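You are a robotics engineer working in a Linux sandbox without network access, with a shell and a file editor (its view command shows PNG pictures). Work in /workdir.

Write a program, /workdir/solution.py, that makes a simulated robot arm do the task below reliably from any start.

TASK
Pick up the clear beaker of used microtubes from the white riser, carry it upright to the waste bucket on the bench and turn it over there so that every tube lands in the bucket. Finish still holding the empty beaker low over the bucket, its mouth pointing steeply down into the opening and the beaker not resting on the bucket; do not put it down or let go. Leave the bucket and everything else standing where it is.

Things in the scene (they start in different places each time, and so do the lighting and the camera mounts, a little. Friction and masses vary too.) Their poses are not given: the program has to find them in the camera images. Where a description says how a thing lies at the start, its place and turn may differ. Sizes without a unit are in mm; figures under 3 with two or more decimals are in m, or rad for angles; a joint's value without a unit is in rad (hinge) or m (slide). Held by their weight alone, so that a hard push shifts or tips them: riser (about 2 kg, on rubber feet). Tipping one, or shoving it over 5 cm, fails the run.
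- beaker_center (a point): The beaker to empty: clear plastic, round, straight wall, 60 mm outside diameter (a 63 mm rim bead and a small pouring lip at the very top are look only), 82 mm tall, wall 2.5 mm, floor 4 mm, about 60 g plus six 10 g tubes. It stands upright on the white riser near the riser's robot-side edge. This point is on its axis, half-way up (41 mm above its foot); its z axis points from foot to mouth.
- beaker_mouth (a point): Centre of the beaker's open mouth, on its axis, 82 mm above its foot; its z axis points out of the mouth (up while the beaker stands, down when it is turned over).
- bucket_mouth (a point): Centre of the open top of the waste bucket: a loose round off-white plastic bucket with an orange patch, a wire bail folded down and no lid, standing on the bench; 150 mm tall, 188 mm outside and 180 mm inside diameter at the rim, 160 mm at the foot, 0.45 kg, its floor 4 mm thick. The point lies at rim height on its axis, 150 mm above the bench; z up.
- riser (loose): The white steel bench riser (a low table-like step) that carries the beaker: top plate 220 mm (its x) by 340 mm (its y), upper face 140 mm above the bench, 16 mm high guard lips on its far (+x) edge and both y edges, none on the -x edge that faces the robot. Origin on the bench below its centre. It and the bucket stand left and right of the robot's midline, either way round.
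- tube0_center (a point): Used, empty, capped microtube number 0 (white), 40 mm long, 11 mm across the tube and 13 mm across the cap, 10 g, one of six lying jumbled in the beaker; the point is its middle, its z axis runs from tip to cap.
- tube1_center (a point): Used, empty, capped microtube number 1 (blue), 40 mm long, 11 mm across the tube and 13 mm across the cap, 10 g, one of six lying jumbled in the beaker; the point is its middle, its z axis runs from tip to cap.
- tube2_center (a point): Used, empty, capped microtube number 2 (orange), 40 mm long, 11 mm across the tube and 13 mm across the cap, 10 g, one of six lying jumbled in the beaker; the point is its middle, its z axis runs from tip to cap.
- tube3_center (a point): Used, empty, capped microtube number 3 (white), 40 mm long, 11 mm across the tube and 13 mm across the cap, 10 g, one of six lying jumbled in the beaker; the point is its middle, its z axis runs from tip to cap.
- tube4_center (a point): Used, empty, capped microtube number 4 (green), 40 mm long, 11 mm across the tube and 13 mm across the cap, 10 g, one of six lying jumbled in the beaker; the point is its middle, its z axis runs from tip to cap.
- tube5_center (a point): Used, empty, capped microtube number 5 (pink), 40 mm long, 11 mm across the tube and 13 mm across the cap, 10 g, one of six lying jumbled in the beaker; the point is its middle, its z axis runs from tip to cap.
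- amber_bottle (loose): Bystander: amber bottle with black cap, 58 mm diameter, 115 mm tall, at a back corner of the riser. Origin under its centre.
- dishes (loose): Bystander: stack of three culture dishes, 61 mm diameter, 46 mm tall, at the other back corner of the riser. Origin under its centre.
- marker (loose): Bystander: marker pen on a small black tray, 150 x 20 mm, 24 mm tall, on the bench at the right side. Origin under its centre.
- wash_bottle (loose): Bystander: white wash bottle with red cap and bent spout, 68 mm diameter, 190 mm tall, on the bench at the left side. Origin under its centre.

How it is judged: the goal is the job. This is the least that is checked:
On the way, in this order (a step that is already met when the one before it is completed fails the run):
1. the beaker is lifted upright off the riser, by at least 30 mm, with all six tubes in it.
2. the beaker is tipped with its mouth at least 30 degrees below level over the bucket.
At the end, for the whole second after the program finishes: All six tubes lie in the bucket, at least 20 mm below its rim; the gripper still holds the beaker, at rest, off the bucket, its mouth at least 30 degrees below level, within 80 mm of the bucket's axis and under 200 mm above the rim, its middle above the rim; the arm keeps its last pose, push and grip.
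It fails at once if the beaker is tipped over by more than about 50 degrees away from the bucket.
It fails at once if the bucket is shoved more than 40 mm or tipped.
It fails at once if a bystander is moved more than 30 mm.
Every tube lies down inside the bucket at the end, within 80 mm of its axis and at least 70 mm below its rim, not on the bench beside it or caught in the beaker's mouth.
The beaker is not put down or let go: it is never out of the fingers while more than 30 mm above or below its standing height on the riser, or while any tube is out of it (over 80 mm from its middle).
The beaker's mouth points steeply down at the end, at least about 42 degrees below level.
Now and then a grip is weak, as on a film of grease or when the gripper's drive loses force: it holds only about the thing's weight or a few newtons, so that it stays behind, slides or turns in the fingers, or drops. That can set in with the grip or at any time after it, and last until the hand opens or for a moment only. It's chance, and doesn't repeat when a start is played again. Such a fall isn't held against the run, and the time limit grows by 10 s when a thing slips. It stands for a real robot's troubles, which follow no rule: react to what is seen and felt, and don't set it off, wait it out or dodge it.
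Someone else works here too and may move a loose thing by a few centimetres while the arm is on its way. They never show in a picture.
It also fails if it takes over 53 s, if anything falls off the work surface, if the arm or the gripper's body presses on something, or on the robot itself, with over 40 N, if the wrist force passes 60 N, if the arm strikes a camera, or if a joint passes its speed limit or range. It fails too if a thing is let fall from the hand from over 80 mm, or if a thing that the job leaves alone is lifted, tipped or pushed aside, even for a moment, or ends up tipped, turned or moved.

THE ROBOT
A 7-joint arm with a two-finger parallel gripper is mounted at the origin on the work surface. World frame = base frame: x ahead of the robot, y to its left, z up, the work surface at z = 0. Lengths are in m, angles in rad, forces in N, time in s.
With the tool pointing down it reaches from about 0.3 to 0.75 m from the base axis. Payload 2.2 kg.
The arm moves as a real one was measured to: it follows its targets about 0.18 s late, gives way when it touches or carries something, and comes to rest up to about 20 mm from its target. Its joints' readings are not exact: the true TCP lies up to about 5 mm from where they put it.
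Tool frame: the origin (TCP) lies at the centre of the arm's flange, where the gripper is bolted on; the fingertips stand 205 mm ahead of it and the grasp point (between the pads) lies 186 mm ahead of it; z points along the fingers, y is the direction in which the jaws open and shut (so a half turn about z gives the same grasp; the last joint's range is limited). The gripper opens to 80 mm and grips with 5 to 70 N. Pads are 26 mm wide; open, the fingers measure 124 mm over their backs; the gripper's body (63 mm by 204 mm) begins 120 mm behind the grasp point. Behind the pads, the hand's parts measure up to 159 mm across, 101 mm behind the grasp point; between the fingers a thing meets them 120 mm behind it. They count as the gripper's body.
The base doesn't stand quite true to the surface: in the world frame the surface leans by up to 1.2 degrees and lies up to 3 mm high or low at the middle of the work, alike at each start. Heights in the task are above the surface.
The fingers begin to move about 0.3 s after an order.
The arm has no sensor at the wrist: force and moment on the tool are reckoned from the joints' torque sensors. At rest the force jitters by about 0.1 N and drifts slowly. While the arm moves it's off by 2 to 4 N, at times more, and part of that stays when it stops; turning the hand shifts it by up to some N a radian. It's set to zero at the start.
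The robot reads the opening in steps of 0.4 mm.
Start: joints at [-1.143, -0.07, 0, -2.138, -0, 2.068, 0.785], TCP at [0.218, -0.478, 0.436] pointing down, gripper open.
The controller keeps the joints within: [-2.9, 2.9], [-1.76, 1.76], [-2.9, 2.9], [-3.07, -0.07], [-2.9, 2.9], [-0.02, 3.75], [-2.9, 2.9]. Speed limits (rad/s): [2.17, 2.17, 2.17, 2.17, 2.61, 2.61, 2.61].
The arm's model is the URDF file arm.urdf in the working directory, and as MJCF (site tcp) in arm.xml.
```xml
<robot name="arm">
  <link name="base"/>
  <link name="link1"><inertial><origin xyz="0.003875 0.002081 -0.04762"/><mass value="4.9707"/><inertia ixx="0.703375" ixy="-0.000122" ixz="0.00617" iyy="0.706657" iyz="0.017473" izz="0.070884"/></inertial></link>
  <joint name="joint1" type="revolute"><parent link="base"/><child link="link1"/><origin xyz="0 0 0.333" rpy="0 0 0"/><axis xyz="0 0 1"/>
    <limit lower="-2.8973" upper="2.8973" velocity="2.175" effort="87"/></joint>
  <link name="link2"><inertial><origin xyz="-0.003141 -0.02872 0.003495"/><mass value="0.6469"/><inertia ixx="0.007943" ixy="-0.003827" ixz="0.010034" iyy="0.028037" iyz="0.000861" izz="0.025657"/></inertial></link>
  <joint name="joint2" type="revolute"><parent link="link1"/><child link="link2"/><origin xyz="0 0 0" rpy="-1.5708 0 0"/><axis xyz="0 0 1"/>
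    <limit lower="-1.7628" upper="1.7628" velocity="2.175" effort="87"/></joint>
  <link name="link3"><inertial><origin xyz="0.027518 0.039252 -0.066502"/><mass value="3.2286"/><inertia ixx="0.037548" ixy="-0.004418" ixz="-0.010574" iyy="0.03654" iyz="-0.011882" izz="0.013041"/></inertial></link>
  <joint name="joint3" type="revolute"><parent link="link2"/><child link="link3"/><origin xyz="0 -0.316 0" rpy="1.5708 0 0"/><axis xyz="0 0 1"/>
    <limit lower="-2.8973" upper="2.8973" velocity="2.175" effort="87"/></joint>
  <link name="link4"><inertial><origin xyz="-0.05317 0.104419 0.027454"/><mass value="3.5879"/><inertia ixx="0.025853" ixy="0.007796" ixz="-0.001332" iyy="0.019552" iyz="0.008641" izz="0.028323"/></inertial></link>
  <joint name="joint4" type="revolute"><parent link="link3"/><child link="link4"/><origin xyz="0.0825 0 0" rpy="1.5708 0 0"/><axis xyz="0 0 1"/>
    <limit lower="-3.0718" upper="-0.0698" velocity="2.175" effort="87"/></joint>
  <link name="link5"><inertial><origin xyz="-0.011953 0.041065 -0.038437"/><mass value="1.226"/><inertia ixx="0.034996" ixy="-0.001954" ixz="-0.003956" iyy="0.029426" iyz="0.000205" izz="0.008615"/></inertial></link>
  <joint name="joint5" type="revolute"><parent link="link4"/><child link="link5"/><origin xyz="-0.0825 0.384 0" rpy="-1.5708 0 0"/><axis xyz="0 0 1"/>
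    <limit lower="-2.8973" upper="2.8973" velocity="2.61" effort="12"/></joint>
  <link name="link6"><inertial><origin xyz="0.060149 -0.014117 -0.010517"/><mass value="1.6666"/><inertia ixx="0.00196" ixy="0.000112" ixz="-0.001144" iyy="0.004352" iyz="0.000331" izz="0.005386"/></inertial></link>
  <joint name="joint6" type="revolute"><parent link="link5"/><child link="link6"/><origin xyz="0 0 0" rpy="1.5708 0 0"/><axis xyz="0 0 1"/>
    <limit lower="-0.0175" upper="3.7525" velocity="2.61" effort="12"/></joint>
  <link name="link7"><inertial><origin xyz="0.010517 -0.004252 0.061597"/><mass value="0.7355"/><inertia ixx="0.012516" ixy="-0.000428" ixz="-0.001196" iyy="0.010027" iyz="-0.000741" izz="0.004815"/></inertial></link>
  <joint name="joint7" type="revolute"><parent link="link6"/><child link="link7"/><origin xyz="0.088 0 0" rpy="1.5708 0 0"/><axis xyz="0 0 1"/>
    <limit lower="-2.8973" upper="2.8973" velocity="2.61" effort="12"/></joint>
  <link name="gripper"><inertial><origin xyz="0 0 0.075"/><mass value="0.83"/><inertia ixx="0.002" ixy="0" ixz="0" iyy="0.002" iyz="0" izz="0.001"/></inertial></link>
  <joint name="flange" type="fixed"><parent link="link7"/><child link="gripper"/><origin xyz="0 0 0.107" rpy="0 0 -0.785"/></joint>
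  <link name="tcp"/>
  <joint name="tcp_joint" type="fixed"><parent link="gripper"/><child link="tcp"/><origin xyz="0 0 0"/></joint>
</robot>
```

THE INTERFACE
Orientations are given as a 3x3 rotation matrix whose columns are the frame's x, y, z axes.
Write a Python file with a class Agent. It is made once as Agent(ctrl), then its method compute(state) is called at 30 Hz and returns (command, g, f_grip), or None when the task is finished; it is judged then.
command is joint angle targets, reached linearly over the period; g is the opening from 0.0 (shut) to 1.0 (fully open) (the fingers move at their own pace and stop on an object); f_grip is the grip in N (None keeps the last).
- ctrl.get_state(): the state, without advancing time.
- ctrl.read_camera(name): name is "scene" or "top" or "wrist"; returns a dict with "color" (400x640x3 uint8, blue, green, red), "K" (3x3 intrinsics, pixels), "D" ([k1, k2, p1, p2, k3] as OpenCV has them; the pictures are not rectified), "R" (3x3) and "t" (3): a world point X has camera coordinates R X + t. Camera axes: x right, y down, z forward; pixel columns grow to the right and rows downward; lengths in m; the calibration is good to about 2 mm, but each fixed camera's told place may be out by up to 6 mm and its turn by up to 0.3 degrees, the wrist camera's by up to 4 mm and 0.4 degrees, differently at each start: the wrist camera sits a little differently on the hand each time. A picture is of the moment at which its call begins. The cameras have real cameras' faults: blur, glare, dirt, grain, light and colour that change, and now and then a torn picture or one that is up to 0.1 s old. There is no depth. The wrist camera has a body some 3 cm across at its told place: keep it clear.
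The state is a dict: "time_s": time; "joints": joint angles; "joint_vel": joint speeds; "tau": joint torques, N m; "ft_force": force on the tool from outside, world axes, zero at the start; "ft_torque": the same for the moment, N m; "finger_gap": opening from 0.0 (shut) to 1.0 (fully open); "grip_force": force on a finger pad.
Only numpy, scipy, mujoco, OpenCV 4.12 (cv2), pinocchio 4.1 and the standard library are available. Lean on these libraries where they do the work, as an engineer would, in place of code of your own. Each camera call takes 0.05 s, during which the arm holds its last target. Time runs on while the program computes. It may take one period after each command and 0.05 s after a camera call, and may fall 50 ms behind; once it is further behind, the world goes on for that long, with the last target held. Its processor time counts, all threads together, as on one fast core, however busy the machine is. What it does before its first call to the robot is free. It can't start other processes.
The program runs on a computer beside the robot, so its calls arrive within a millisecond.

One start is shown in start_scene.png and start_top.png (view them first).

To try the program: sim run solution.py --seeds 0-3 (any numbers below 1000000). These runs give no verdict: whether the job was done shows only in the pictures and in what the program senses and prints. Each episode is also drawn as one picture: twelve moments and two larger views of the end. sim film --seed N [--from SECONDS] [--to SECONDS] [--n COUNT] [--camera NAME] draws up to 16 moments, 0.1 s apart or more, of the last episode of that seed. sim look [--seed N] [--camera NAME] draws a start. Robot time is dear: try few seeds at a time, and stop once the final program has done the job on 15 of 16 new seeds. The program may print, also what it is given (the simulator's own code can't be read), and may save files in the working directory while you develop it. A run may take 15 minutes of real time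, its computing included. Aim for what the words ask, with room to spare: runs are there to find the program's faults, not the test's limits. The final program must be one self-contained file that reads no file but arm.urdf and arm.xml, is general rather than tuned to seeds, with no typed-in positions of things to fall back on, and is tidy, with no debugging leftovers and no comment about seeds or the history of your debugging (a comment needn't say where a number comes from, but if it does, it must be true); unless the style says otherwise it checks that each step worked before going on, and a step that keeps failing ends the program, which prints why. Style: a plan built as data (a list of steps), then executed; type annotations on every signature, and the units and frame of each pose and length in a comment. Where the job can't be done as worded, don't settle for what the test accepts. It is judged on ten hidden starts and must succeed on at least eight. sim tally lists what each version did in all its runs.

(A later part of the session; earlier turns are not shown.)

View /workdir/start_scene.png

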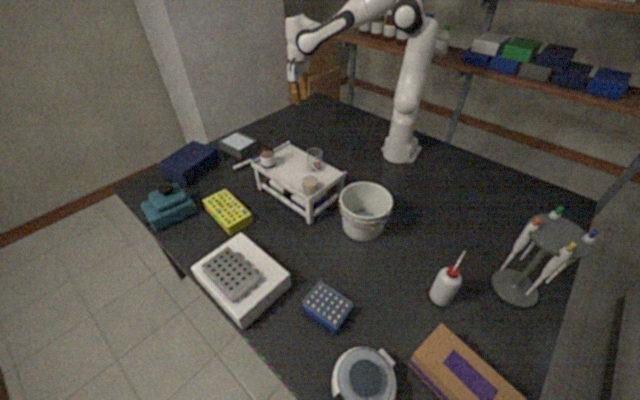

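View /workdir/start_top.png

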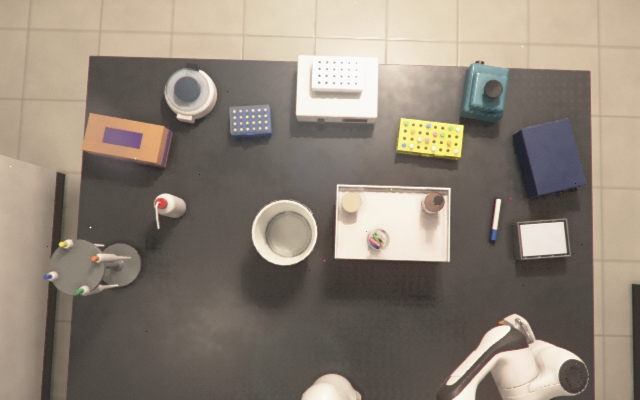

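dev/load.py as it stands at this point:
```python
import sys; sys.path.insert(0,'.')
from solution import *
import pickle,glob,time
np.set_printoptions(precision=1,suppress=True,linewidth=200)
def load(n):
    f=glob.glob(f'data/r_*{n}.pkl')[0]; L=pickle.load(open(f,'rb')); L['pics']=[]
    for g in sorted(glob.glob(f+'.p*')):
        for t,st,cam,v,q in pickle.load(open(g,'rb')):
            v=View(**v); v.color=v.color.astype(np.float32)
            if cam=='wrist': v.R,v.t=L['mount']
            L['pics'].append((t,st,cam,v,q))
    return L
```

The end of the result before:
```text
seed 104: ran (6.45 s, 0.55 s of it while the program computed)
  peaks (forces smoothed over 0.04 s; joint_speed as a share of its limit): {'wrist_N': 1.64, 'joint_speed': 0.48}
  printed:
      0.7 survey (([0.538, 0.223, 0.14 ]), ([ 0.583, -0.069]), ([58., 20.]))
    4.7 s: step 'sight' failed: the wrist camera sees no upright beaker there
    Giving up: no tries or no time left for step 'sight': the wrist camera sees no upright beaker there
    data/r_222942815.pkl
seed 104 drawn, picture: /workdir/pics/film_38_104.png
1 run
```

```bash
cd /workdir; cat > dev/t12.py <<'E'
from load import *
arm=Arm(); L=load('2942815')
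t,st,cam,v,q=[p for p in L['pics'] if p[2]=='wrist'][-1]
h=arm.fk(q); up=h.R.T@UP; rg=rim_ridges(v)
r=fit_rim(v,rg,Rim(h.R.T@(np.array([.538,.223,.14])+RIM_HEIGHT*UP-h.p),np.arctan2(-up[2],up[0])),np.array([.015,.06,.06,0]))
print(1000*(h.p+h.R@r.centre),r.score, v.color[240:260,260:280].mean((0,1)), v.color[205:215,300:340].reshape(-1,3).min(0))
cv2.imwrite('pics/W.png',np.hstack([v.color,np.dstack([128+rg*300]*3)]).clip(0,255).astype(np.uint8))
E
python dev/t12.py
```

View /workdir/pics/W.png

```text
[546.9 262.9 236.7] 0.2091287523508072 [144.7 149.2 150.3] [64. 71. 53.]
```

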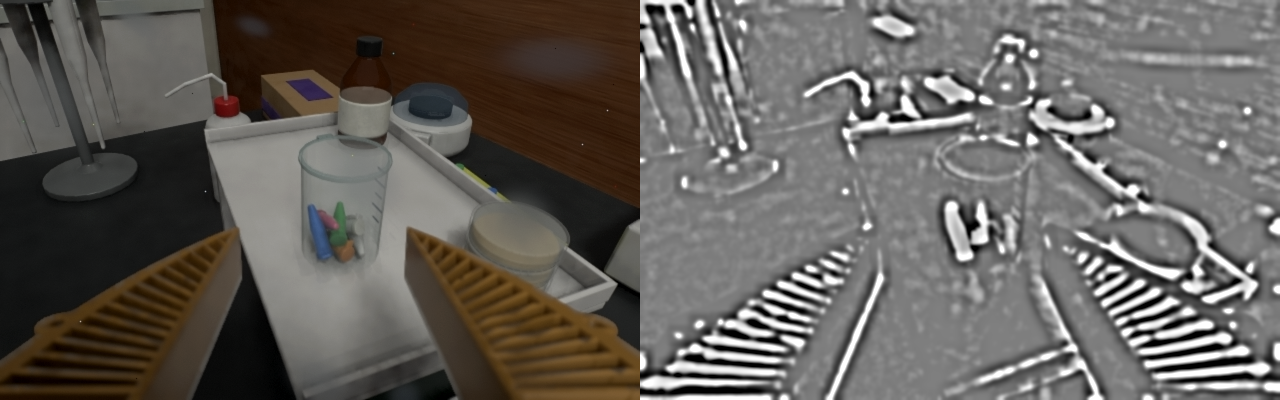

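```bash
cd /workdir; cat > dev/t13.py <<'E'
from load import *
from multiprocessing import Pool
np.set_printoptions(precision=2)
arm=Arm(); K=np.ones((15,15))
def fin(teal,sat):
    thin=np.minimum(cv2.morphologyEx(teal,cv2.MORPH_TOPHAT,K)/sat,1); return cv2.GaussianBlur(thin,(0,0),1.5)-cv2.blur(thin,(21,21))
def T(l): return (l[...,0]+l[...,1])/2-l[...,2]
def maps(v):
    c=cv2.GaussianBlur(v.color,(0,0),1.3); few=c[::8,::8].reshape(-1,3); g=few.min(1)
    lo,hi=np.percentile(g,[45,75]); mid=np.median(few[(g>=lo)&(g<=hi)],0)+1
    sat=1-(g+5)/(few.max(1)+5); ok=(g>np.percentile(g,40))&(few.max(1)<245); ok&=sat<=np.percentile(sat[ok],50)
    w=np.median(few[ok]/few[ok].mean(1,keepdims=True),0); lev=c/(w*mid.mean())
    M=dict(log=fin(T(np.log(c+8)),.06),mid=fin(T(c/mid),.07),neu=fin(T(lev),.07),neu5=fin(T(lev),.05),soft=fin(T(np.log(lev+.6)),.04),sqrt=fin(T(np.sqrt(lev+.05)),.03))
    M['avg']=(M['log']+M['neu'])/2
    for k in ('log','neu','soft','avg','sqrt'): M[k+'C']=np.minimum(M[k],.3)
    return M
ang=np.linspace(0,2*np.pi,36,endpoint=False)
def false_best(v,rg,r,reach):
    sp=[s*np.arange(-int(x/s),int(x/s)+1) for x,s in zip(reach,(.003,.002,.004))]
    C=r.centre+np.array(np.meshgrid(*sp)).reshape(3,-1).T@[r.axis,[0,1,0],np.cross(r.axis,[0,1,0])]
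    C=C[np.linalg.norm(v.project(C)-v.project(r.centre),axis=1)>14]
    ring=RIM_RADIUS*(np.outer(np.cos(ang),[0,1,0])+np.outer(np.sin(ang),[np.sin(r.pitch),0,np.cos(r.pitch)]))
    uv=v.project(C[:,None]+ring).astype(np.float32)
    return {k:cv2.remap(m,uv,None,1).mean(1).max() for k,m in rg.items()}
def work(f):
    n=f[7:-4]; L=load(n); S=[];H=[]; k=0
    for t,st,cam,v,q in L['pics']:
        if cam!='wrist' or st=='survey': continue
        if st in('sight','close in','centre'):
            top=L['pics'][1][3]; ri=find_riser(top,*WORK_AREA)[0]; foot=np.r_[find_tubes(top,ri)[0],.138]
            h=arm.fk(q); up=h.R.T@UP; M=maps(v)
            r=fit_rim(v,M['log'],Rim(h.R.T@(foot+RIM_HEIGHT*UP-h.p),np.arctan2(-up[2],up[0])),np.array([.012,.016,.02,0]))
            fb=false_best(v,M,r,(.015,.06,.06) if st=='sight' else (.015,.04,.04) if st=='close in' else (.015,.016,.016))
            S.append({k:(fit_rim(v,m,r,np.array([.003,.002,.004,0])).score,fb[k]) for k,m in M.items()})
        elif st in('lift','carry','tip','pour'):
            k+=1
            if k%3 or k>90: continue
            tr=min(L['trk'],key=lambda x:abs(x[0]-t)); r=Rim(tr[3],tr[4]); M=maps(v); fb=false_best(v,M,r,(.033,.002,.016))
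            H.append({k:(fit_rim(v,m,r,np.array([.003,.002,0,0])).score,fb[k]) for k,m in M.items()})
    return S,H
R=Pool(4).map(work,sorted(glob.glob('data/r_*.pkl')))
for i,name in enumerate(('standing','held')):
    D=sum((r[i] for r in R),[]); print(name,len(D))
    for k in D[0]:
        a=np.array([d[k] for d in D]); print('  %6s'%k,'true',np.percentile(a[:,0],[0,3,10,50]),'false',np.percentile(a[:,1],[50,90,100]),'ratio',np.percentile(a[:,0]/a[:,1].clip(.01),[0,3,10,50]))
E
OMP_NUM_THREADS=1 python dev/t13.py
```

```text
standing 57
     log true [0.26 0.27 0.31 0.4 ] false [0.12 0.15 0.23] ratio [1.83 1.95 2.3  3.48]
     mid true [0.15 0.36 0.39 0.44] false [0.12 0.16 0.31] ratio [0.78 1.6  2.34 3.74]
     neu true [0.39 0.4  0.41 0.44] false [0.13 0.15 0.27] ratio [1.84 2.36 2.71 3.83]
    neu5 true [0.38 0.4  0.42 0.45] false [0.14 0.16 0.29] ratio [1.66 2.3  2.65 3.52]
    soft true [0.31 0.32 0.35 0.42] false [0.12 0.15 0.26] ratio [1.95 2.18 2.51 3.66]
    sqrt true [0.34 0.36 0.39 0.44] false [0.12 0.16 0.26] ratio [1.95 2.27 2.67 3.69]
     avg true [0.32 0.34 0.37 0.42] false [0.12 0.15 0.25] ratio [2.06 2.22 2.56 3.73]
    logC true [0.22 0.23 0.25 0.29] false [0.09 0.12 0.17] ratio [1.8  1.84 2.33 3.35]
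    neuC true [0.27 0.28 0.29 0.29] false [0.09 0.12 0.19] ratio [1.61 2.26 2.44 3.35]
   softC true [0.25 0.26 0.27 0.29] false [0.08 0.12 0.18] ratio [1.64 2.2  2.47 3.44]
    avgC true [0.26 0.27 0.28 0.29] false [0.08 0.12 0.18] ratio [1.69 2.2  2.44 3.47]
   sqrtC true [0.26 0.28 0.28 0.29] false [0.08 0.12 0.18] ratio [1.68 2.21 2.51 3.45]
held 293
     log true [0.03 0.11 0.16 0.31] false [0.07 0.09 0.12] ratio [0.5  1.48 1.98 4.21]
     mid true [0.12 0.26 0.3  0.39] false [0.07 0.1  0.12] ratio [1.59 3.22 3.74 5.38]
     neu true [0.06 0.19 0.27 0.38] false [0.07 0.09 0.13] ratio [0.73 2.74 3.56 5.34]
    neu5 true [0.08 0.24 0.28 0.38] false [0.07 0.1  0.13] ratio [0.75 2.71 3.49 4.88]
    soft true [0.03 0.14 0.21 0.34] false [0.07 0.1  0.14] ratio [0.5  1.99 2.54 4.63]
    sqrt true [0.04 0.17 0.23 0.35] false [0.07 0.1  0.14] ratio [0.53 2.26 2.84 4.71]
     avg true [0.04 0.16 0.22 0.34] false [0.07 0.09 0.13] ratio [0.58 2.23 2.92 4.8 ]
    logC true [0.03 0.09 0.13 0.23] false [0.05 0.07 0.1 ] ratio [0.58 1.63 2.33 4.58]
    neuC true [0.05 0.17 0.2  0.27] false [0.05 0.07 0.09] ratio [0.76 2.9  3.62 5.37]
   softC true [0.03 0.12 0.17 0.25] false [0.05 0.07 0.09] ratio [0.45 2.32 2.81 4.89]
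    avgC true [0.04 0.14 0.17 0.25] false [0.05 0.07 0.09] ratio [0.55 2.7  3.17 5.04]
   sqrtC true [0.04 0.14 0.18 0.26] false [0.05 0.07 0.09] ratio [0.52 2.58 3.13 4.95]
```

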